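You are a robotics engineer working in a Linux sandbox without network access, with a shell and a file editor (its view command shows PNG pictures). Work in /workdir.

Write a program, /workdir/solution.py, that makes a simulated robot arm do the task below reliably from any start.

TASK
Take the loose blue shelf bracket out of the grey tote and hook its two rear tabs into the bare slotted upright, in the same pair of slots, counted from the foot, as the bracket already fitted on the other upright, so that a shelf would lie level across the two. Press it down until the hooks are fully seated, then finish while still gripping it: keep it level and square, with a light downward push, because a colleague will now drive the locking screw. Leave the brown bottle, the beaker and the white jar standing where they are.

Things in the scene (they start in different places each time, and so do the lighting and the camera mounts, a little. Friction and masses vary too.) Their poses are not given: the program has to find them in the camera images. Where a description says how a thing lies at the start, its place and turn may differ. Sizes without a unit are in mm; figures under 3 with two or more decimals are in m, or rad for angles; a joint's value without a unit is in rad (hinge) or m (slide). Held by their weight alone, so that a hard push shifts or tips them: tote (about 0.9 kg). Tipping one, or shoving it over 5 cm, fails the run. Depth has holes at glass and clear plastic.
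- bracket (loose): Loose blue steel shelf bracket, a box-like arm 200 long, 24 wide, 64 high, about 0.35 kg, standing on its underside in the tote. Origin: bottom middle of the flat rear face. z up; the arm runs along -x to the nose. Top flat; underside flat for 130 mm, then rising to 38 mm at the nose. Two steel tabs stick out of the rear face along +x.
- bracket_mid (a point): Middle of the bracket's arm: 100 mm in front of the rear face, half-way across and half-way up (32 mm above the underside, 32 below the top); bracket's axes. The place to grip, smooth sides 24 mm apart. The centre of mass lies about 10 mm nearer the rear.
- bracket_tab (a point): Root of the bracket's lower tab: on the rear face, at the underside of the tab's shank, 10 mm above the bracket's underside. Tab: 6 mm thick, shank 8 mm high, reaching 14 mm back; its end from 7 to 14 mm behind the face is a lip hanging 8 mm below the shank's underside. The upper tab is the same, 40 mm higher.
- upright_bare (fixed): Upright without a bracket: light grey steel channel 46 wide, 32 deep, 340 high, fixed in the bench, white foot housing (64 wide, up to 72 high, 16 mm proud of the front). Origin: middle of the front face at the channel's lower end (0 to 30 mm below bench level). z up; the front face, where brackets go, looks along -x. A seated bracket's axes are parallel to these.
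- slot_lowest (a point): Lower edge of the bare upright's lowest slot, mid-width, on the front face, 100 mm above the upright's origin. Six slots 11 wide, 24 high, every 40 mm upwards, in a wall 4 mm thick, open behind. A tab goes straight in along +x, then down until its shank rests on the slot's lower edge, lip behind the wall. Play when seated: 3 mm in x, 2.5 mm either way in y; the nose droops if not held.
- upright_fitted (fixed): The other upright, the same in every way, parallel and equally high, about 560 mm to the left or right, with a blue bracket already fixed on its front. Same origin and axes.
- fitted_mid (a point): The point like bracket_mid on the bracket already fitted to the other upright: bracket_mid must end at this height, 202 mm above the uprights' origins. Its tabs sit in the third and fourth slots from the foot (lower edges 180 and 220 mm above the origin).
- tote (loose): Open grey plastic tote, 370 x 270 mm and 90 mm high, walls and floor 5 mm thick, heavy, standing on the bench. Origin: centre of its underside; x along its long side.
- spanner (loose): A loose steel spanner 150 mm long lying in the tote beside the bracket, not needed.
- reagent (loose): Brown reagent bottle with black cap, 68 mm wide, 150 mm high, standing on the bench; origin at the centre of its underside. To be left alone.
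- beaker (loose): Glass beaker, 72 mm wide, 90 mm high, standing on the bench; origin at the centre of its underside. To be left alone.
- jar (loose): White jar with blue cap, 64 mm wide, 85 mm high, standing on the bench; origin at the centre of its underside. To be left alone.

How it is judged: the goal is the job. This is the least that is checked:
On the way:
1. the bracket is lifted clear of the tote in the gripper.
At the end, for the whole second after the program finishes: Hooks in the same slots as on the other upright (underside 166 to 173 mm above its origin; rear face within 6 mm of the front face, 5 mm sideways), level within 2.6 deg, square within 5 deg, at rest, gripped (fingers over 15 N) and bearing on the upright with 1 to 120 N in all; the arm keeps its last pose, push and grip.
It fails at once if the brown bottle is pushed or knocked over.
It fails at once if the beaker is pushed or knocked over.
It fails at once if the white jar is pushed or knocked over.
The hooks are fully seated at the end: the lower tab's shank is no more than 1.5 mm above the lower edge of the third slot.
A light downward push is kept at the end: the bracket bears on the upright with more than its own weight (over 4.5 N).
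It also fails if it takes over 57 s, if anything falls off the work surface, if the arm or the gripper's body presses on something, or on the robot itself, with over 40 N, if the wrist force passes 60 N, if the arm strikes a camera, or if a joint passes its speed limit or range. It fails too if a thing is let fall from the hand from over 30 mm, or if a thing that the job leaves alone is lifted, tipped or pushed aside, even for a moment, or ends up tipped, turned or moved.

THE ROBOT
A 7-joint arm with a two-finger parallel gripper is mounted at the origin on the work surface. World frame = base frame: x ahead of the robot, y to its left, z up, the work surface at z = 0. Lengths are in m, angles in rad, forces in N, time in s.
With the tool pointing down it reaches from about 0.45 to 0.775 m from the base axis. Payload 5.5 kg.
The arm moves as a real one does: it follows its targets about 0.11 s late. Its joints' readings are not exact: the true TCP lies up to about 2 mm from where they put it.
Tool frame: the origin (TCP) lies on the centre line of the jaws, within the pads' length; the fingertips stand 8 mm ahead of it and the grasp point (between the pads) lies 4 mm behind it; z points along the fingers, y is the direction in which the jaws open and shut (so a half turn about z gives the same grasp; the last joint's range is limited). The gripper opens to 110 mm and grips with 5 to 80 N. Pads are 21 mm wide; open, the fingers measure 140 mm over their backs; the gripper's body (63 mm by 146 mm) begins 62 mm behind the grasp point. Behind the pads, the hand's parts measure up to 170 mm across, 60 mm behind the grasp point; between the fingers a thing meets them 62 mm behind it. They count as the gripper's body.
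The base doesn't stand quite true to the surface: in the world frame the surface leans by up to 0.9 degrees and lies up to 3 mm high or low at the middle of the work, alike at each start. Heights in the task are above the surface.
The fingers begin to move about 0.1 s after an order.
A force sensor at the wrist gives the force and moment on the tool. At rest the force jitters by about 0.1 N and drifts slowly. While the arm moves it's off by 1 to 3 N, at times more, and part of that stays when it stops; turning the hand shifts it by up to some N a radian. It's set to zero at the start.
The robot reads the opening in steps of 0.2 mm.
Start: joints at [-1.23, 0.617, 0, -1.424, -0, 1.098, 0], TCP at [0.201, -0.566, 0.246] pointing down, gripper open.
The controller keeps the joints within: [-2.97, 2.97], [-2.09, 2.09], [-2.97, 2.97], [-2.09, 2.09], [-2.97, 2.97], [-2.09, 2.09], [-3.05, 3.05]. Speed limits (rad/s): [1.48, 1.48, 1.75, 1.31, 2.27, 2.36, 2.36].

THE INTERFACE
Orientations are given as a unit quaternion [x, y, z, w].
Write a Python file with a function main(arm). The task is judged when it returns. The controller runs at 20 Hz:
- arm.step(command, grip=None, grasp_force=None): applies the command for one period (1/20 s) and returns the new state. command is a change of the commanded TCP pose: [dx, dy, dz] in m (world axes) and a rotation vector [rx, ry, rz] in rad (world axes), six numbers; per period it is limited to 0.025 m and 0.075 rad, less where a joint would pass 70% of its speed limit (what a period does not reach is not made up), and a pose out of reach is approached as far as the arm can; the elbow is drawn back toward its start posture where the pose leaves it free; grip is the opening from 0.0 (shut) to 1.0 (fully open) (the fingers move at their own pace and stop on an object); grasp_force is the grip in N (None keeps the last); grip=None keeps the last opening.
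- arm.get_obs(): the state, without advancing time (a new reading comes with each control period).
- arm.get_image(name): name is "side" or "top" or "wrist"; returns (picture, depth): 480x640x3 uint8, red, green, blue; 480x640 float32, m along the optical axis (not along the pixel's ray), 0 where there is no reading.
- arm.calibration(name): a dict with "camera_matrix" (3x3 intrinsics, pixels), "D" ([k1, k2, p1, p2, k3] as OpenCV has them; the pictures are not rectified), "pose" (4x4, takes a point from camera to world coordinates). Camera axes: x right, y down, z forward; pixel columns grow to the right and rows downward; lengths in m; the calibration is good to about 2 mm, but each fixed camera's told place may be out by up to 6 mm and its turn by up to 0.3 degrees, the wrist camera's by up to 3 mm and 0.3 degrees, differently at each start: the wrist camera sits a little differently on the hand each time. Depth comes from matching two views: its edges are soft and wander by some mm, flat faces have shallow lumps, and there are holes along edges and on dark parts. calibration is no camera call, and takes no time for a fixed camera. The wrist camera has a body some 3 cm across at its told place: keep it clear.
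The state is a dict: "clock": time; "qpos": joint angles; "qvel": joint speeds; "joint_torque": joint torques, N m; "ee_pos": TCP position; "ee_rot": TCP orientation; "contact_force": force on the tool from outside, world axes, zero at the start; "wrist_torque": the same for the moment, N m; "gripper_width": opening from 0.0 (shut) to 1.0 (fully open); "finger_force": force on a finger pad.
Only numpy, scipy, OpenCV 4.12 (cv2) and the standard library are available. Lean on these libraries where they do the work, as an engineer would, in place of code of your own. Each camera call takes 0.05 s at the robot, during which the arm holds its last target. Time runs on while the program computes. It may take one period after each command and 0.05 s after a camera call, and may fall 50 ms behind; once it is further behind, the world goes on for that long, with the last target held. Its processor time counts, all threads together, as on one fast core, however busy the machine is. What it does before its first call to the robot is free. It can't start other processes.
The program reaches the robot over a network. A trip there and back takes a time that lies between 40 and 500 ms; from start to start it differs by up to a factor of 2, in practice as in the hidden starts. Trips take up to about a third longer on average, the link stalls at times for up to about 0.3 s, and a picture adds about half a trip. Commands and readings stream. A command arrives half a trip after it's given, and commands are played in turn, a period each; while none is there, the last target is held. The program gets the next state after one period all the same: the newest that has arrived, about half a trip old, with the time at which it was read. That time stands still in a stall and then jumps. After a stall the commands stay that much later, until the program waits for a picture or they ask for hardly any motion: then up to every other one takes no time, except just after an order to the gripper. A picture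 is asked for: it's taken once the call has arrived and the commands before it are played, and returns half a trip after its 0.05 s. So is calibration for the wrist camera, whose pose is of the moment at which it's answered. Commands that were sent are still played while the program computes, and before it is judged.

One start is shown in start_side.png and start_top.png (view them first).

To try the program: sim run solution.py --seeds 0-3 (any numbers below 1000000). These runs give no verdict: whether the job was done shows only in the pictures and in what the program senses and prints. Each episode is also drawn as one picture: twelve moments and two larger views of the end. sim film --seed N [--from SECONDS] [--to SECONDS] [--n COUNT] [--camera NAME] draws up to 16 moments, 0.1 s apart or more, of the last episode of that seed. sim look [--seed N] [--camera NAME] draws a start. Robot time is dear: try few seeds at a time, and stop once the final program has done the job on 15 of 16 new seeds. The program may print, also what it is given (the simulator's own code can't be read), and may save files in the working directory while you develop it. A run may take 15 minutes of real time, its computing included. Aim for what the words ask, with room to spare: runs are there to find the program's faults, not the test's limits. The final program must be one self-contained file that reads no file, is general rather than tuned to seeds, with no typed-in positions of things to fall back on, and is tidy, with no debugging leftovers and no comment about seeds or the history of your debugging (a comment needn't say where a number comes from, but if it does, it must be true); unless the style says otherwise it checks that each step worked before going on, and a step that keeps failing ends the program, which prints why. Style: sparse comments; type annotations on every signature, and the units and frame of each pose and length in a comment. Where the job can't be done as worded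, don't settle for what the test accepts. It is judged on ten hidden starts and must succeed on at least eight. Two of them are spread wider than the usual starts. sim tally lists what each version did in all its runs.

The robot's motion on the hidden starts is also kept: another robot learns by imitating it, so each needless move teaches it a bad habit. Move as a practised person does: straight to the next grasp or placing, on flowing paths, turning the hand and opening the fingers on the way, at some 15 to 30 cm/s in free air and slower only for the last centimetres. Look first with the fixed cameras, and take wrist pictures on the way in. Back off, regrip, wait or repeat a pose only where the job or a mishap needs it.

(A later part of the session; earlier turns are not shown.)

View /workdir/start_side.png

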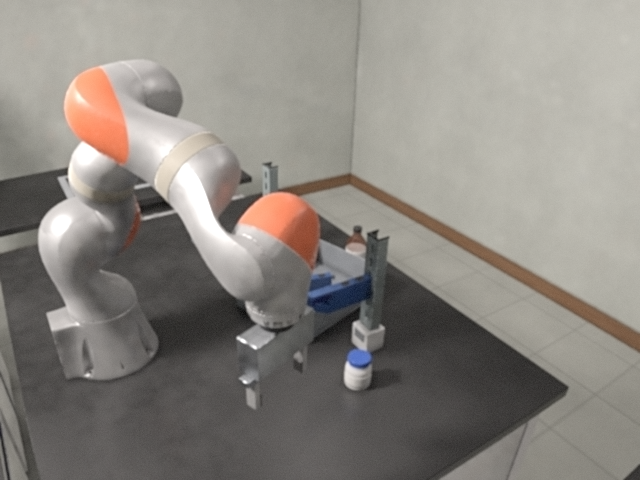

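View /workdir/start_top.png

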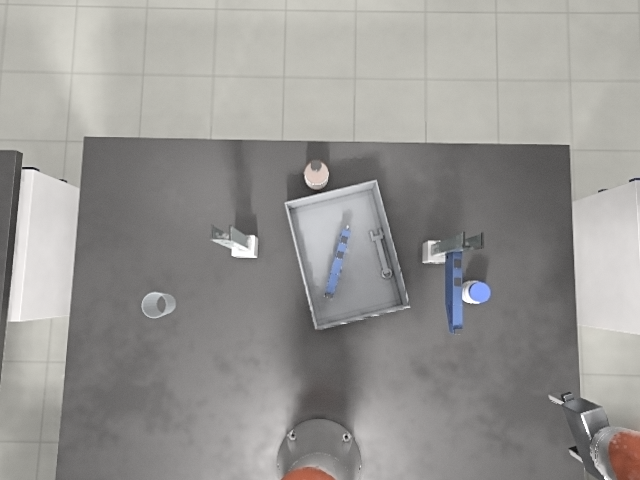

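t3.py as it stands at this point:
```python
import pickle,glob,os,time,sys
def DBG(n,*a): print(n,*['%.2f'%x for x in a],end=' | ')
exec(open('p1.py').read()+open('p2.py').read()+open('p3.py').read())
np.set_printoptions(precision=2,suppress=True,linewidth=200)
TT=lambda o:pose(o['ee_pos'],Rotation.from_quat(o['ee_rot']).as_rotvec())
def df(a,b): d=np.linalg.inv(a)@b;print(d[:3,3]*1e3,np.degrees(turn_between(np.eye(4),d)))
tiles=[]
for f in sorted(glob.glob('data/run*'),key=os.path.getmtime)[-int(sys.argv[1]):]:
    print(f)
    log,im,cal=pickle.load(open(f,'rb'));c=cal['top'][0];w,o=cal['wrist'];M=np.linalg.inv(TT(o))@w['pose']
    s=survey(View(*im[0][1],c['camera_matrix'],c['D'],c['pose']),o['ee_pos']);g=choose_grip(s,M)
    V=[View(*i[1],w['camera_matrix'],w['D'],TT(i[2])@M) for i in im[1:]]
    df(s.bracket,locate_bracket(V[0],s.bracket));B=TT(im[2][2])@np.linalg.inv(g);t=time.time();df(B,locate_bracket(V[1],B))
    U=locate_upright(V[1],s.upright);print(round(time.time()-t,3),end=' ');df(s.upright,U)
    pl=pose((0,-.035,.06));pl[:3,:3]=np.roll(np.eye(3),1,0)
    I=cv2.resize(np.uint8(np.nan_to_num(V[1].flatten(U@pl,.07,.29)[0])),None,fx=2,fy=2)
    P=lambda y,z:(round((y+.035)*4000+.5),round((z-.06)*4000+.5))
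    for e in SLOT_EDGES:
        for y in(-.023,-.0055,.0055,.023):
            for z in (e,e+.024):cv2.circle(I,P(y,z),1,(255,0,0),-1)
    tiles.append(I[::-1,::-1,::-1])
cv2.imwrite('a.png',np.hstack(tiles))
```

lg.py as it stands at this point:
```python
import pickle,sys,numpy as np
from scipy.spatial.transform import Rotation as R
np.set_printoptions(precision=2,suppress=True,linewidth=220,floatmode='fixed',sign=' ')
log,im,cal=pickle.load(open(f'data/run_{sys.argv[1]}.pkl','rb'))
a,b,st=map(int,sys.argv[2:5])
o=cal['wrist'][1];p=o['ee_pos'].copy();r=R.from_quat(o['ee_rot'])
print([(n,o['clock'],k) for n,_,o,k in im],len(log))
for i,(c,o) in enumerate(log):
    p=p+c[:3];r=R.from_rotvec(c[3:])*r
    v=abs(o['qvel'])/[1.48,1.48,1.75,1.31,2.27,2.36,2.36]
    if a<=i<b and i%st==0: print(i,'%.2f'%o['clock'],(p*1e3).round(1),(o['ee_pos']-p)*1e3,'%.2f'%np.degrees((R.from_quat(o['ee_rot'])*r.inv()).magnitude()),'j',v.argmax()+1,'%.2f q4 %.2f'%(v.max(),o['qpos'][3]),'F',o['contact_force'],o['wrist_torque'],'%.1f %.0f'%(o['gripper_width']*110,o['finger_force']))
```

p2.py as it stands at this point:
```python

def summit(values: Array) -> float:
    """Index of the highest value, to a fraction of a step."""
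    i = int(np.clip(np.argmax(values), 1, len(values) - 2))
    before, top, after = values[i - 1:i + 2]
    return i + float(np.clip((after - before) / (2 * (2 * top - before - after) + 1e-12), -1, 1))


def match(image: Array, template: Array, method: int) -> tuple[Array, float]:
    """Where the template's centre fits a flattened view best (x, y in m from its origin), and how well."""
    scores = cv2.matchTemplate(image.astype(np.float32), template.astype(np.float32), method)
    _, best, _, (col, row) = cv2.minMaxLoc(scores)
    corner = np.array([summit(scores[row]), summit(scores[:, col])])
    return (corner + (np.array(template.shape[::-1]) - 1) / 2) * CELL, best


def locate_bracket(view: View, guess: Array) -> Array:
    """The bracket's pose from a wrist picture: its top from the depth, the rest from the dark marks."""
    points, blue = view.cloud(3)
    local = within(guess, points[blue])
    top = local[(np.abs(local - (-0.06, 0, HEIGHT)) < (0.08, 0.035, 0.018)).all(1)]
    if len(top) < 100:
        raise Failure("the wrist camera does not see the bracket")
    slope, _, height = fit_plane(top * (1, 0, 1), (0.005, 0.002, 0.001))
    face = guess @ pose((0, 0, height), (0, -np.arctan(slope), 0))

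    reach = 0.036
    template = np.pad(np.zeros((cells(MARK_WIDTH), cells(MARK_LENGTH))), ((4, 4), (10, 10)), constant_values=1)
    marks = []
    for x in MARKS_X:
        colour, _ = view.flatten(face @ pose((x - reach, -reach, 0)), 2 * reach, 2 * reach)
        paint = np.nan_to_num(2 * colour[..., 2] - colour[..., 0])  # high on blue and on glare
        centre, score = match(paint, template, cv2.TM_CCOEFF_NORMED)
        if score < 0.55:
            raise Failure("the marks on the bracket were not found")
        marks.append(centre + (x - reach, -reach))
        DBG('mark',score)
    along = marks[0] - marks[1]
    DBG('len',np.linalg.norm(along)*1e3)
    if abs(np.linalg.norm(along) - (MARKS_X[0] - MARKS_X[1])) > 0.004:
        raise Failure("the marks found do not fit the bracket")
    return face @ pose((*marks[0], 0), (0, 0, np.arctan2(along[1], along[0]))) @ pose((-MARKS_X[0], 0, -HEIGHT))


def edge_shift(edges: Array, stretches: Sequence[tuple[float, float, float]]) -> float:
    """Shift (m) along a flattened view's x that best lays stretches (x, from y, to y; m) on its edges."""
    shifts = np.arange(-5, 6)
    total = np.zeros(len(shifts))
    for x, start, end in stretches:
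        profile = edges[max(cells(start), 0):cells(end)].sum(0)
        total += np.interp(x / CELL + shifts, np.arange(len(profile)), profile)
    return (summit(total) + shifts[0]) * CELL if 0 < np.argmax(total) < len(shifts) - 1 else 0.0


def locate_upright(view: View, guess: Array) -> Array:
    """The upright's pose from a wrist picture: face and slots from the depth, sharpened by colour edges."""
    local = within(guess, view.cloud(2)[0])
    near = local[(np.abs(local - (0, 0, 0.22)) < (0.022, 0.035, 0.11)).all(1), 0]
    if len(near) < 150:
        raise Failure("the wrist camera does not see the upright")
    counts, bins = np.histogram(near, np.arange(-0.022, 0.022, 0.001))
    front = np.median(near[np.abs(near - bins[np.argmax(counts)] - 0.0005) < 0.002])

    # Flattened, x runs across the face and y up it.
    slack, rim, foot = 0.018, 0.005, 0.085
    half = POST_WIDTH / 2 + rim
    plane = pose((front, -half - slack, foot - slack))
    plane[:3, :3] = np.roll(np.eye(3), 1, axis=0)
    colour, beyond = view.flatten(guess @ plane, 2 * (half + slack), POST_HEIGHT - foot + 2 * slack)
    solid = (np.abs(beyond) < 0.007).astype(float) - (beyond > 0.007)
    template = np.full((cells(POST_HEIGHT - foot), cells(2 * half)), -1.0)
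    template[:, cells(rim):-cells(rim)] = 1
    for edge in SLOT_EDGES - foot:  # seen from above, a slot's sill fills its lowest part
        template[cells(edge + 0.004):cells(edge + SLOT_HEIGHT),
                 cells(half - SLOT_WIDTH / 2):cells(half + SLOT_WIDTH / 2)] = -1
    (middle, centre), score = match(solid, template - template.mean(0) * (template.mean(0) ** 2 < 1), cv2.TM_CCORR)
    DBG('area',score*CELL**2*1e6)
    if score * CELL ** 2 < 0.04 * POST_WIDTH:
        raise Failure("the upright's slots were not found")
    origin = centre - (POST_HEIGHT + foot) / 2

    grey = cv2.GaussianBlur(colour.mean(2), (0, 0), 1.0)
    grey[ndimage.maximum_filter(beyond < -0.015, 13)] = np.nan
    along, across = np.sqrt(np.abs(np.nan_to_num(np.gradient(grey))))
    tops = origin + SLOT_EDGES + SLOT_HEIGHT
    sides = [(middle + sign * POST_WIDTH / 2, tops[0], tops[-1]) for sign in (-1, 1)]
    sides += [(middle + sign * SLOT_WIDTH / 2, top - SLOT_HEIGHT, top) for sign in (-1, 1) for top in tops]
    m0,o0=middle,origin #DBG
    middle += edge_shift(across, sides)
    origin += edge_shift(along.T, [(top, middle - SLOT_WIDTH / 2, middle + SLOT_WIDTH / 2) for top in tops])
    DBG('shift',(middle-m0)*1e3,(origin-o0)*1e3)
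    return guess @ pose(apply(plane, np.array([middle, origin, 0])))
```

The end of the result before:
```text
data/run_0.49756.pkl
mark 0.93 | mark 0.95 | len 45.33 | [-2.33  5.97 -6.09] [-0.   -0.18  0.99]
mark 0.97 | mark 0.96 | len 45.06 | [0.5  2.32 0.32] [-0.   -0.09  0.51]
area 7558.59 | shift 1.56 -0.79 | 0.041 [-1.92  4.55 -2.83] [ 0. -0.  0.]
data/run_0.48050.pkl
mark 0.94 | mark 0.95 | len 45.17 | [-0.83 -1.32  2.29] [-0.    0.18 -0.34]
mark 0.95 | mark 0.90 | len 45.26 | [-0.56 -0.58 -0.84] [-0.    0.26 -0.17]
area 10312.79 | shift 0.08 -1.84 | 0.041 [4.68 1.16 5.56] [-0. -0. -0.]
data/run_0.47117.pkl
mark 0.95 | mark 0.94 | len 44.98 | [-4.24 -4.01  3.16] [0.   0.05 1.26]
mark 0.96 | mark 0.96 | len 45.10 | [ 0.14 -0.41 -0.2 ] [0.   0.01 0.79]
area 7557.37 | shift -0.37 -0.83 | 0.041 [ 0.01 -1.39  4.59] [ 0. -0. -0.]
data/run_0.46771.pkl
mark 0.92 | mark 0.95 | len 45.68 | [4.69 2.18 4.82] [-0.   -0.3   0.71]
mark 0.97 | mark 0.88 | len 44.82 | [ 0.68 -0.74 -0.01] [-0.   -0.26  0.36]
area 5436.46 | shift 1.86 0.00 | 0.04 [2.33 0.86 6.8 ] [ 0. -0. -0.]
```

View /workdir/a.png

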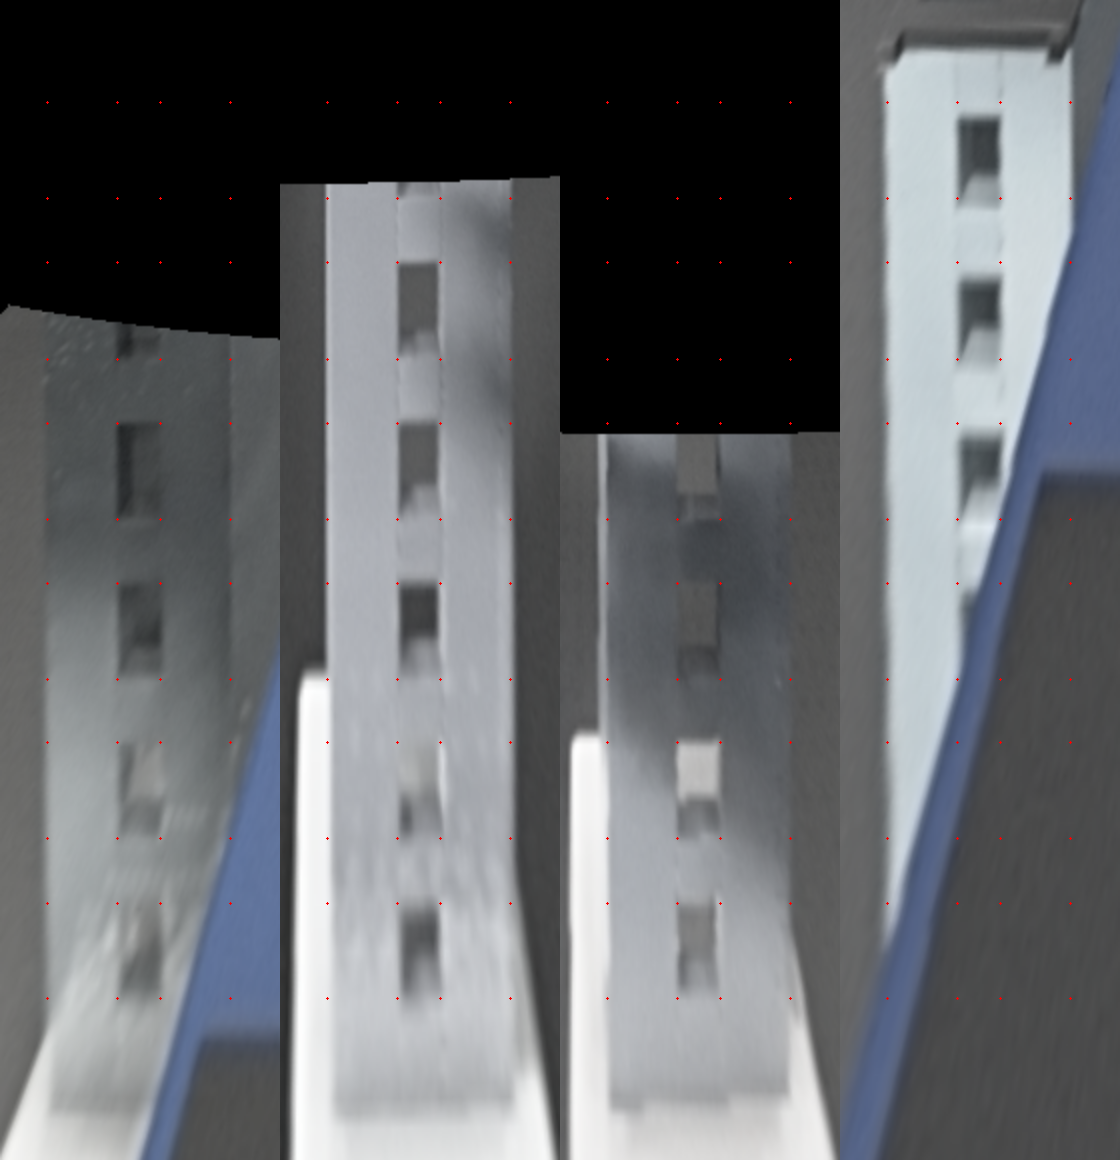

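```bash
cd /workdir; python3 - <<'E'
s=open('p2.py').read()
s=s.replace("np.arange(-5, 6)","np.arange(-8, 9)")
a=s.index("    slack, rim, foot");b=s.index("    grey = ")
s=s[:a]+'''    slack, rim, skin, foot, head = 0.018, 0.005, 0.007, 0.090, 0.330
    half = POST_WIDTH / 2 + rim
    plane = pose((front, -half - slack, foot - slack))
    plane[:3, :3] = np.roll(np.eye(3), 1, axis=0)
    colour, beyond = view.flatten(guess @ plane, 2 * (half + slack), head - foot + 2 * slack)
    solid = (np.abs(beyond) < skin).astype(float) - (beyond > skin)
    template = np.full((cells(head - foot), cells(2 * half)), -1.0)
    template[:, cells(rim):-cells(rim)] = 1
    for edge in SLOT_EDGES - foot:  # seen from above, a slot's sill fills its lowest part
        template[cells(edge + skin):cells(edge + SLOT_HEIGHT),
                 cells(half - SLOT_WIDTH / 2):cells(half + SLOT_WIDTH / 2)] = -1
    (middle, _), _ = match(solid, template, cv2.TM_CCORR)
    (column, centre), score = match(solid, template - template.mean(0), cv2.TM_CCORR)
    DBG('area',score*CELL**2*1e6,(column-middle)*1e3)
    if score * CELL ** 2 < SLOT_WIDTH * SLOT_HEIGHT / 3 or abs(column - middle) > SLOT_WIDTH / 2:
        raise Failure("the upright's slots were not found")
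    origin = centre - (head + foot) / 2

'''+s[b:]
open('p2.py','w').write(s)
E
python3 t3.py 4 | grep area; cat p1.py p2.py p3.py p4.py rec.py > x.py; sim run x.py --seeds 0-1; python3 lg.py 0.46085 150 999 1 | cut -c1-150
```

```text
area 1339.45 -0.00 | shift 1.60 0.56 | 0.047 [-1.92  4.57 -2.81] [ 0. -0.  0.]
area 1640.01 -0.39 | shift 0.06 0.58 | 0.045 [4.68 1.14 5.55] [-0. -0. -0.]
area 1275.38 -0.05 | shift -0.35 0.54 | 0.044 [ 0.01 -1.38  4.61] [ 0. -0. -0.]
area 818.56 -0.15 | shift 1.83 -1.15 | 0.043 [2.33 0.88 3.13] [ 0. -0. -0.]
seed 0: ran (16.9 s, 0.07 s of it while the program computed)
  peaks (forces smoothed over 0.04 s; joint_speed as a share of its limit): {'wrist_N': 13.47, 'joint_speed': 0.6}
  printed:
    mark 0.94 | mark 0.94 | len 45.18 | mark 0.96 | mark 0.96 | len 45.22 | area 1331.96 0.21 | shift 1.73 0.84 | touch gap 0.08 186.00 | seat h -0.06 219.00 | mark 0.95 | mark 0.96 | len 45.42 | slip 0.48 0.02 0.65 -0.00 -0.40 0.01 | key 0.47854
seed 1: ran (15.39 s, 0.08 s of it while the program computed)
  peaks (forces smoothed over 0.04 s; joint_speed as a share of its limit): {'wrist_N': 10.43, 'joint_speed': 0.51}
  printed:
    mark 0.94 | mark 0.95 | len 45.17 | mark 0.97 | mark 0.88 | len 45.23 | area 1191.79 -0.08 | shift -0.28 -0.20 | touch gap 1.82 169.00 | seat h 1.35 192.00 | mark 0.97 | mark 0.83 | len 45.33 | slip 0.31 0.18 0.59 -0.00 -0.35 0.15 | key 0.46085
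seed 0 drawn, picture: /workdir/pics/film_23_0.png
seed 1 drawn, picture: /workdir/pics/film_23_1.png
2 run
[('top', 0.1583, 0), ('wrist', 3.8833, 69), ('wrist', 7.15, 131), ('wrist', 14.0583, 266)] 266
150 8.15 [ 601.30 -257.90  200.00] [-3.04 -0.28 -0.18] 0.02 j 4 0.05 q4 -1.49 F [ 0.49  0.93 -3.31] [-0.04  0.52 -0.02] 23.6 80
151 8.20 [ 601.90 -257.80  200.00] [-2.62 -0.24 -0.19] 0.02 j 4 0.04 q4 -1.49 F [ 0.34  1.26 -3.59] [-0.05  0.52 -0.02] 23.6 80
152 8.25 [ 602.50 -257.80  200.00] [-2.44 -0.25 -0.19] 0.02 j 4 0.03 q4 -1.49 F [-0.07  1.07 -3.51] [-0.05  0.53 -0.02] 23.6 80
153 8.31 [ 603.00 -257.70  200.00] [-2.23 -0.23 -0.16] 0.02 j 4 0.03 q4 -1.48 F [-0.08  0.98 -3.33] [-0.05  0.53 -0.02] 23.6 80
154 8.35 [ 603.60 -257.60  200.00] [-2.28 -0.23 -0.17] 0.02 j 4 0.03 q4 -1.48 F [-0.07  0.81 -3.47] [-0.05  0.54 -0.02] 23.6 80
155 8.40 [ 604.40 -257.50  200.00] [-2.40 -0.23 -0.16] 0.02 j 1 0.03 q4 -1.48 F [ 0.14  0.91 -3.35] [-0.04  0.53 -0.02] 23.6 80
156 8.46 [ 605.50 -257.40  200.10] [-2.85 -0.29 -0.16] 0.02 j 4 0.03 q4 -1.48 F [-0.04  0.95 -3.53] [-0.05  0.54 -0.02] 23.6 80
157 8.50 [ 607.00 -257.20  200.10] [-3.80 -0.40 -0.17] 0.02 j 4 0.03 q4 -1.48 F [ 0.05  0.94 -3.41] [-0.05  0.55 -0.02] 23.6 80
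158 8.55 [ 608.40 -257.00  200.10] [-4.58 -0.57 -0.17] 0.02 j 4 0.04 q4 -1.48 F [-0.28  1.03 -3.41] [-0.05  0.56 -0.02] 23.6 80
159 8.60 [ 609.90 -256.80  200.10] [-5.05 -0.63 -0.19] 0.03 j 4 0.05 q4 -1.47 F [-0.43  1.20 -3.60] [-0.04  0.56 -0.02] 23.6 80
160 8.65 [ 611.30 -256.70  200.10] [-5.25 -0.62 -0.22] 0.03 j 4 0.06 q4 -1.47 F [-0.24  0.93 -3.46] [-0.06  0.54 -0.02] 23.6 80
161 8.71 [ 612.30 -256.60  200.10] [-4.59 -0.57 -0.16] 0.02 j 4 0.07 q4 -1.46 F [ 0.02  0.79 -3.56] [-0.05  0.53 -0.01] 23.6 80
162 8.75 [ 612.90 -256.50  200.10] [-4.10 -0.49 -0.21] 0.03 j 4 0.07 q4 -1.46 F [ 0.25  1.00 -3.48] [-0.04  0.54 -0.02] 23.6 80
163 8.80 [ 613.40 -256.40  200.10] [-3.16 -0.32 -0.19] 0.02 j 4 0.06 q4 -1.46 F [ 0.28  0.94 -3.53] [-0.05  0.52 -0.02] 23.6 80
164 8.86 [ 613.70 -256.40  200.10] [-2.19 -0.21 -0.18] 0.02 j 4 0.04 q4 -1.45 F [ 0.27  0.77 -3.26] [-0.04  0.51 -0.01] 23.6 80
165 8.91 [ 614.00 -256.30  200.10] [-1.69 -0.15 -0.17] 0.02 j 4 0.03 q4 -1.45 F [ 0.04  0.84 -3.62] [-0.04  0.52 -0.02] 23.6 80
166 8.96 [ 614.30 -256.30  200.10] [-1.39 -0.11 -0.21] 0.02 j 4 0.02 q4 -1.45 F [ 0.01  1.02 -3.62] [-0.05  0.52 -0.02] 23.6 80
167 9.00 [ 614.60 -256.30  200.10] [-1.31 -0.12 -0.18] 0.02 j 1 0.02 q4 -1.45 F [ 0.11  0.90 -3.58] [-0.04  0.53 -0.01] 23.6 80
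168 9.06 [ 614.90 -256.20  200.10] [-1.29 -0.12 -0.17] 0.03 j 3 0.02 q4 -1.45 F [-4.51 -0.04 -3.06] [-0.19  1.26 -0.02] 23.6 80
169 9.11 [ 612.60 -256.50  200.10] [ 1.12  0.15 -0.27] 0.07 j 3 0.02 q4 -1.44 F [-8.56 -0.22 -1.89] [-0.18  1.85  0.07] 23.6 80
170 9.15 [ 612.60 -256.50  199.30] [ 1.12  0.17  0.39] 0.11 j 3 0.02 q4 -1.44 F [-11.68  -0.44  -1.20] [-0.23  2.37  0.11] 23.6 80
171 9.21 [ 612.60 -256.50  198.10] [ 0.98  0.13  1.62] 0.09 j 4 0.03 q4 -1.44 F [-1.02  0.90 -3.23] [-0.04  0.74  0.01] 23.6 80
172 9.25 [ 612.60 -256.50  196.80] [ 0.65  0.11  2.91] 0.04 j 4 0.03 q4 -1.45 F [ 0.24  1.09 -2.78] [-0.04  0.51 -0.02] 23.6 80
173 9.30 [ 612.60 -256.50  195.60] [ 0.24  0.05  3.73] 0.02 j 4 0.02 q4 -1.45 F [-0.07  1.14 -2.94] [-0.06  0.54 -0.02] 23.6 80
174 9.36 [ 612.60 -256.50  194.40] [-0.00  0.01  3.95] 0.01 j 6 0.02 q4 -1.45 F [-0.08  0.77 -3.20] [-0.06  0.54 -0.02] 23.6 80
175 9.41 [ 612.60 -256.50  193.20] [-0.10  0.04  3.94] 0.02 j 6 0.02 q4 -1.45 F [ 0.03  1.10 -3.58] [-0.05  0.53 -0.03] 23.6 80
176 9.46 [ 612.60 -256.50  192.30] [-0.15 -0.00  3.60] 0.02 j 2 0.02 q4 -1.45 F [ 0.17  1.04 -3.63] [-0.05  0.54 -0.02] 23.6 80
177 9.51 [ 612.60 -256.60  191.70] [-0.12  0.04  3.09] 0.02 j 2 0.02 q4 -1.45 F [ 0.14  0.93 -3.45] [-0.05  0.54 -0.01] 23.6 80
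178 9.56 [ 612.60 -256.60  191.20] [-0.17  0.08  2.42] 0.03 j 2 0.02 q4 -1.45 F [ 0.33  1.15 -3.41] [-0.04  0.53 -0.03] 23.6 80
179 9.61 [ 612.60 -256.60  190.80] [-0.16  0.08  1.89] 0.03 j 2 0.01 q4 -1.45 F [ 0.06  1.08 -3.44] [-0.05  0.54 -0.02] 23.6 80
180 9.66 [ 612.60 -256.60  190.50] [-0.18  0.02  1.42] 0.03 j 3 0.01 q4 -1.45 F [ 0.16  0.79 -3.41] [-0.04  0.54 -0.03] 23.6 80
181 9.71 [ 612.60 -256.60  190.30] [-0.18  0.03  1.05] 0.03 j 3 0.01 q4 -1.45 F [ 0.27  1.10 -3.31] [-0.05  0.54 -0.02] 23.6 80
182 9.74 [ 612.60 -256.60  190.10] [-0.17  0.02  0.92] 0.02 j 3 0.01 q4 -1.45 F [ 0.26  0.97 -3.17] [-0.03  0.54 -0.02] 23.6 80
183 9.81 [ 612.60 -256.60  190.00] [-0.19  0.03  0.54] 0.03 j 3 0.01 q4 -1.45 F [ 0.08  0.86 -3.23] [-0.05  0.54 -0.02] 23.6 80
184 9.85 [ 612.60 -256.60  189.80] [-0.18  0.04  0.49] 0.03 j 3 0.01 q4 -1.45 F [-0.02  0.92 -3.32] [-0.05  0.54 -0.02] 23.6 80
185 9.90 [ 612.60 -256.60  189.70] [-0.17  0.04  0.40] 0.03 j 3 0.01 q4 -1.46 F [-0.03  0.91 -3.45] [-0.04  0.54 -0.02] 23.6 80
186 9.95 [ 612.60 -256.60  189.50] [-0.15  0.05  0.38] 0.03 j 3 0.01 q4 -1.46 F [-0.06  0.91 -3.49] [-0.05  0.54 -0.01] 23.6 80
187 10.01 [ 612.60 -256.60  189.40] [-0.16  0.01  0.32] 0.02 j 3 0.01 q4 -1.46 F [ 0.03  0.91 -3.43] [-0.05  0.54 -0.02] 23.6 80
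188 10.05 [ 612.60 -256.60  189.20] [-0.15  0.04  0.36] 0.03 j 3 0.01 q4 -1.46 F [ 0.07  1.02 -3.06] [-0.04  0.50 -0.02] 23.6 80
189 10.10 [ 612.60 -256.60  189.10] [-0.13  0.03  0.40] 0.02 j 3 0.01 q4 -1.46 F [-0.14  0.98 -2.09] [-0.01  0.40 -0.01] 23.6 80
190 10.15 [ 612.60 -256.60  188.90] [-0.09  0.01  0.46] 0.01 j 3 0.01 q4 -1.46 F [-0.24  0.99 -1.06] [ 0.00  0.31  0.00] 23.6 80
191 10.20 [ 612.60 -256.60  188.80] [-0.05 -0.07  0.51] 0.00 j 3 0.01 q4 -1.46 F [-0.29  1.01 -0.20] [ 0.02  0.22  0.01] 23.6 80
192 10.26 [ 612.60 -256.60  189.40] [ 0.01 -0.01 -0.28] 0.01 j 3 0.01 q4 -1.46 F [-0.51  1.10  0.71] [ 0.05  0.12  0.02] 23.6 80
193 10.31 [ 612.60 -256.60  189.40] [ 0.05 -0.03 -0.37] 0.01 j 3 0.01 q4 -1.46 F [-0.63  1.09  1.39] [ 0.07  0.02  0.03] 23.6 80
194 10.36 [ 612.60 -256.60  189.40] [ 0.06 -0.00 -0.25] 0.02 j 3 0.01 q4 -1.46 F [-0.07  1.13  0.61] [ 0.07 -0.02  0.02] 23.6 80
195 10.41 [ 612.60 -256.60  189.30] [ 0.03  0.01 -0.09] 0.01 j 3 0.01 q4 -1.46 F [ 0.34  1.03 -0.70] [ 0.02  0.15 -0.00] 23.6 80
196 10.45 [ 612.60 -256.60  189.30] [ 0.03  0.02  0.04] 0.01 j 3 0.01 q4 -1.46 F [ 0.59  1.03 -1.20] [-0.00  0.19 -0.02] 23.6 80
197 10.50 [ 612.60 -256.60  189.20] [-0.00 -0.02  0.10] 0.01 j 3 0.01 q4 -1.46 F [ 0.54  0.93 -1.30] [-0.02  0.19 -0.02] 23.6 80
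198 10.56 [ 612.60 -256.60  189.20] [ 0.03 -0.01  0.15] 0.01 j 3 0.01 q4 -1.46 F [ 0.61  0.90 -1.11] [-0.02  0.14 -0.03] 23.6 80
199 10.60 [ 612.60 -256.60  189.10] [ 0.03 -0.00  0.20] 0.01 j 3 0.01 q4 -1.46 F [ 0.59  0.85 -0.82] [-0.02  0.13 -0.03] 23.6 80
200 10.66 [ 612.60 -256.60  189.00] [ 0.02 -0.01  0.18] 0.01 j 3 0.01 q4 -1.46 F [ 0.20  1.00 -0.30] [ 0.00  0.14 -0.02] 23.6 80
201 10.70 [ 612.60 -256.60  189.00] [ 0.02 -0.03  0.23] 0.01 j 3 0.01 q4 -1.46 F [-0.00  0.95  0.07] [ 0.01  0.12 -0.01] 23.6 80
202 10.76 [ 612.60 -256.60  189.00] [ 0.03 -0.09  0.23] 0.02 j 3 0.01 q4 -1.46 F [-0.34  1.00  0.36] [ 0.02  0.11 -0.00] 23.6 80
203 10.81 [ 612.60 -256.60  188.90] [ 0.05 -0.01  0.21] 0.01 j 3 0.01 q4 -1.46 F [-0.54  1.00  0.76] [ 0.04  0.10  0.01] 23.6 80
204 10.85 [ 612.60 -256.60  188.90] [ 0.00 -0.10  0.20] 0.01 j 3 0.01 q4 -1.46 F [-0.58  1.13  1.06] [ 0.04  0.08  0.01] 23.6 80
205 10.90 [ 612.60 -256.60  188.80] [ 0.07 -0.05  0.24] 0.02 j 3 0.01 q4 -1.46 F [-0.52  1.11  1.41] [ 0.06  0.06  0.02] 23.6 80
206 10.95 [ 612.60 -256.60  188.80] [ 0.07 -0.07  0.23] 0.02 j 3 0.01 q4 -1.46 F [-0.58  1.17  1.59] [ 0.05  0.03  0.02] 23.6 80
207 10.99 [ 612.60 -256.60  188.80] [ 0.05 -0.07  0.23] 0.02 j 3 0.01 q4 -1.46 F [-0.54  1.10  1.69] [ 0.07  0.01  0.03] 23.6 80
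208 11.06 [ 612.60 -256.60  188.80] [ 0.07 -0.06  0.24] 0.02 j 3 0.01 q4 -1.46 F [-0.68  1.16  1.95] [ 0.07 -0.02  0.03] 23.6 80
209 11.11 [ 612.70 -256.60  188.70] [ 0.09 -0.07  0.21] 0.02 j 3 0.01 q4 -1.46 F [-0.68  1.25  2.16] [ 0.08 -0.04  0.02] 23.6 80
210 11.16 [ 612.70 -256.60  188.70] [ 0.10 -0.04  0.25] 0.03 j 3 0.01 q4 -1.46 F [-0.70  1.22  2.21] [ 0.08 -0.05  0.03] 23.6 80
211 11.21 [ 612.70 -256.60  188.70] [ 0.12 -0.06  0.27] 0.03 j 3 0.01 q4 -1.46 F [-0.80  1.16  2.56] [ 0.08 -0.07  0.03] 23.6 80
212 11.24 [ 612.70 -256.60  188.70] [ 0.12 -0.07  0.26] 0.03 j 3 0.01 q4 -1.46 F [-0.81  1.24  2.49] [ 0.10 -0.08  0.03] 23.6 80
213 11.31 [ 612.70 -256.60  188.60] [ 0.14 -0.05  0.25] 0.03 j 3 0.01 q4 -1.46 F [-0.93  1.18  2.73] [ 0.10 -0.08  0.03] 23.6 80
214 11.36 [ 612.70 -256.60  188.60] [ 0.13 -0.05  0.25] 0.03 j 3 0.01 q4 -1.46 F [-0.82  1.20  2.96] [ 0.10 -0.12  0.04] 23.6 80
215 11.40 [ 612.70 -256.60  188.60] [ 0.16 -0.09  0.28] 0.04 j 3 0.01 q4 -1.46 F [-0.95  1.18  3.07] [ 0.10 -0.11  0.04] 23.6 80
216 11.45 [ 612.70 -256.60  188.60] [ 0.14 -0.03  0.27] 0.03 j 3 0.01 q4 -1.46 F [-0.86  1.17  3.10] [ 0.10 -0.14  0.04] 23.6 80
217 11.50 [ 612.70 -256.60  188.60] [ 0.13 -0.13  0.26] 0.03 j 3 0.01 q4 -1.46 F [-1.00  1.17  3.21] [ 0.10 -0.13  0.04] 23.6 80
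218 11.56 [ 612.70 -256.60  188.60] [ 0.16 -0.04  0.26] 0.03 j 3 0.01 q4 -1.46 F [-1.00  1.19  3.33] [ 0.11 -0.16  0.04] 23.6 80
219 11.60 [ 612.70 -256.60  188.60] [ 0.16 -0.10  0.28] 0.04 j 3 0.01 q4 -1.46 F [-0.94  1.25  3.39] [ 0.11 -0.17  0.05] 23.6 80
220 11.66 [ 612.70 -256.60  188.50] [ 0.14 -0.09  0.24] 0.03 j 3 0.01 q4 -1.46 F [-1.03  1.16  3.52] [ 0.11 -0.15  0.05] 23.6 80
221 11.71 [ 612.70 -256.60  188.50] [ 0.15 -0.04  0.23] 0.03 j 3 0.01 q4 -1.46 F [-0.97  1.21  3.46] [ 0.12 -0.18  0.05] 23.6 80
222 11.76 [ 612.70 -256.60  188.50] [ 0.15 -0.08  0.27] 0.04 j 3 0.01 q4 -1.46 F [-1.00  1.21  3.58] [ 0.11 -0.17  0.05] 23.6 80
223 11.81 [ 612.70 -256.60  188.50] [ 0.15 -0.12  0.26] 0.04 j 3 0.01 q4 -1.46 F [-1.16  1.20  3.57] [ 0.12 -0.18  0.05] 23.6 80
224 11.86 [ 612.70 -256.60  188.50] [ 0.17 -0.05  0.26] 0.04 j 3 0.01 q4 -1.46 F [-1.01  1.19  3.68] [ 0.13 -0.20  0.05] 23.6 80
225 11.90 [ 612.70 -256.60  188.50] [ 0.17 -0.07  0.25] 0.04 j 3 0.01 q4 -1.46 F [-1.15  1.25  3.76] [ 0.12 -0.19  0.05] 23.6 80
226 11.95 [ 612.70 -256.60  188.50] [ 0.15 -0.06  0.25] 0.03 j 3 0.01 q4 -1.46 F [-1.23  1.14  3.79] [ 0.12 -0.18  0.05] 23.6 80
227 12.00 [ 612.70 -256.60  188.50] [ 0.15 -0.13  0.28] 0.04 j 3 0.01 q4 -1.46 F [-1.07  1.06  3.74] [ 0.12 -0.19  0.05] 23.6 80
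228 12.06 [ 612.70 -256.60  188.50] [ 0.15 -0.09  0.26] 0.04 j 3 0.01 q4 -1.46 F [-1.19  1.23  4.04] [ 0.13 -0.21  0.05] 23.6 80
229 12.10 [ 612.70 -256.60  188.50] [ 0.18 -0.09  0.28] 0.04 j 3 0.01 q4 -1.46 F [-1.18  1.22  3.84] [ 0.12 -0.20  0.06] 23.6 80
230 12.16 [ 612.70 -256.60  188.50] [ 0.16 -0.10  0.28] 0.04 j 3 0.01 q4 -1.46 F [-1.09  1.21  4.03] [ 0.13 -0.21  0.05] 23.6 80
231 12.20 [ 612.70 -256.60  188.50] [ 0.16 -0.11  0.24] 0.04 j 3 0.01 q4 -1.46 F [-1.18  1.22  3.91] [ 0.13 -0.20  0.06] 23.6 80
232 12.25 [ 612.70 -256.60  188.50] [ 0.19 -0.07  0.28] 0.04 j 3 0.01 q4 -1.46 F [-1.19  1.22  4.08] [ 0.13 -0.21  0.05] 23.6 80
233 12.31 [ 612.70 -256.60  188.50] [ 0.16 -0.10  0.25] 0.04 j 3 0.01 q4 -1.46 F [-1.19  1.24  4.03] [ 0.14 -0.22  0.06] 23.6 80
234 12.35 [ 612.70 -256.60  188.50] [ 0.17 -0.10  0.26] 0.04 j 3 0.00 q4 -1.46 F [-1.18  1.13  4.13] [ 0.13 -0.22  0.06] 23.6 80
235 12.40 [ 612.70 -256.60  188.50] [ 0.17 -0.10  0.27] 0.04 j 3 0.01 q4 -1.46 F [-1.20  1.13  4.20] [ 0.13 -0.23  0.05] 23.6 80
236 12.45 [ 612.70 -256.60  188.40] [ 0.15 -0.10  0.24] 0.04 j 3 0.00 q4 -1.46 F [-1.21  1.14  4.25] [ 0.13 -0.23  0.06] 23.6 80
237 12.51 [ 612.70 -256.60  188.40] [ 0.16 -0.11  0.26] 0.04 j 3 0.00 q4 -1.46 F [-1.23  1.20  4.22] [ 0.13 -0.23  0.05] 23.6 80
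238 12.56 [ 612.70 -256.60  188.40] [ 0.17 -0.09  0.27] 0.04 j 3 0.00 q4 -1.46 F [-1.15  1.19  4.20] [ 0.14 -0.24  0.06] 23.6 80
239 12.61 [ 612.70 -256.60  188.40] [ 0.17 -0.05  0.24] 0.04 j 3 0.01 q4 -1.46 F [-1.21  1.26  4.26] [ 0.14 -0.23  0.05] 23.6 80
240 12.66 [ 612.70 -256.60  188.40] [ 0.17 -0.10  0.28] 0.04 j 3 0.00 q4 -1.46 F [-1.32  1.19  4.26] [ 0.15 -0.23  0.06] 23.6 80
241 12.71 [ 612.70 -256.60  188.40] [ 0.17 -0.06  0.23] 0.04 j 3 0.00 q4 -1.46 F [-1.18  1.17  4.39] [ 0.14 -0.23  0.06] 23.6 80
242 12.76 [ 612.70 -256.60  188.40] [ 0.17 -0.09  0.26] 0.04 j 3 0.00 q4 -1.46 F [-1.26  1.31  4.31] [ 0.14 -0.23  0.06] 23.6 80
243 12.81 [ 612.70 -256.60  188.40] [ 0.18 -0.07  0.26] 0.04 j 3 0.00 q4 -1.46 F [-1.27  1.29  4.35] [ 0.14 -0.23  0.07] 23.6 80
244 12.85 [ 612.70 -256.60  188.40] [ 0.18 -0.06  0.26] 0.04 j 3 0.00 q4 -1.46 F [-1.21  1.30  4.40] [ 0.14 -0.23  0.06] 23.6 80
245 12.91 [ 612.70 -256.60  188.40] [ 0.17 -0.13  0.25] 0.04 j 3 0.00 q4 -1.46 F [-1.27  1.23  4.31] [ 0.13 -0.23  0.06] 23.6 80
246 12.95 [ 612.70 -256.60  188.40] [ 0.18 -0.10  0.26] 0.04 j 3 0.00 q4 -1.46 F [-1.31  1.27  4.49] [ 0.14 -0.24  0.06] 23.6 80
247 13.01 [ 612.70 -256.60  188.40] [ 0.16 -0.08  0.24] 0.04 j 3 0.00 q4 -1.46 F [-1.28  1.18  4.30] [ 0.14 -0.24  0.05] 23.6 80
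248 13.04 [ 612.70 -256.60  188.40] [ 0.18 -0.06  0.25] 0.04 j 3 0.00 q4 -1.46 F [-1.23  1.23  4.30] [ 0.14 -0.23  0.06] 23.6 80
249 13.10 [ 612.70 -256.60  188.40] [ 0.16 -0.10  0.24] 0.04 j 3 0.00 q4 -1.46 F [-1.19  1.16  4.32] [ 0.14 -0.23  0.05] 23.6 80
250 13.16 [ 612.70 -256.60  188.40] [ 0.17 -0.10  0.26] 0.04 j 3 0.00 q4 -1.46 F [-1.30  1.17  4.32] [ 0.14 -0.24  0.06] 23.6 80
251 13.21 [ 612.70 -256.60  188.40] [ 0.16 -0.12  0.24] 0.04 j 3 0.00 q4 -1.46 F [-1.27  1.22  4.43] [ 0.15 -0.24  0.06] 23.6 80
252 13.25 [ 612.70 -256.60  188.40] [ 0.18 -0.14  0.28] 0.05 j 3 0.00 q4 -1.46 F [-1.24  1.21  4.37] [ 0.14 -0.23  0.06] 23.6 80
253 13.30 [ 612.70 -256.60  188.40] [ 0.20 -0.08  0.29] 0.04 j 3 0.00 q4 -1.46 F [-1.29  1.28  4.39] [ 0.14 -0.24  0.06] 23.6 80
254 13.36 [ 612.70 -256.60  188.40] [ 0.18 -0.09  0.26] 0.04 j 3 0.00 q4 -1.46 F [-1.21  1.19  4.33] [ 0.14 -0.23  0.06] 23.6 80
255 13.41 [ 612.70 -256.60  188.40] [ 0.19 -0.08  0.24] 0.04 j 3 0.00 q4 -1.46 F [-1.24  1.20  4.25] [ 0.14 -0.24  0.06] 23.6 80
256 13.46 [ 612.70 -256.60  188.40] [ 0.19 -0.11  0.29] 0.04 j 3 0.00 q4 -1.46 F [-1.14  1.26  4.30] [ 0.15 -0.24  0.06] 23.6 80
257 13.50 [ 612.70 -256.60  188.40] [ 0.18 -0.11  0.25] 0.04 j 3 0.00 q4 -1.46 F [-1.25  1.21  4.31] [ 0.14 -0.23  0.06] 23.6 80
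258 13.55 [ 612.70 -256.60  188.40] [ 0.19 -0.10  0.28] 0.04 j 3 0.00 q4 -1.46 F [-1.19  1.22  4.27] [ 0.14 -0.23  0.06] 23.6 80
259 13.60 [ 612.70 -256.60  188.40] [ 0.19 -0.09  0.26] 0.04 j 1 0.00 q4 -1.46 F [-1.19  1.26  4.33] [ 0.15 -0.24  0.06] 23.6 80
260 13.65 [ 612.70 -256.60  188.40] [ 0.19 -0.08  0.27] 0.04 j 3 0.00 q4 -1.46 F [-1.15  1.25  4.30] [ 0.14 -0.23  0.06] 23.6 80
261 13.71 [ 612.70 -256.60  188.40] [ 0.18 -0.07  0.26] 0.04 j 5 0.00 q4 -1.46 F [-1.23  1.18  4.29] [ 0.14 -0.24  0.06] 23.6 80
262 13.75 [ 612.70 -256.60  188.40] [ 0.18 -0.09  0.26] 0.04 j 3 0.00 q4 -1.46 F [-1.22  1.23  4.31] [ 0.14 -0.23  0.06] 23.6 80
263 13.80 [ 612.70 -256.60  188.40] [ 0.18 -0.09  0.26] 0.04 j 1 0.00 q4 -1.46 F [-1.20  1.28  4.26] [ 0.14 -0.23  0.06] 23.6 80
264 13.86 [ 612.70 -256.60  188.40] [ 0.16 -0.09  0.25] 0.04 j 3 0.00 q4 -1.46 F [-1.19  1.30  4.18] [ 0.14 -0.24  0.06] 23.6 80
265 13.90 [ 612.70 -256.60  188.40] [ 0.16 -0.06  0.22] 0.04 j 3 0.00 q4 -1.46 F [-1.20  1.30  4.25] [ 0.14 -0.24  0.06] 23.6 80
```

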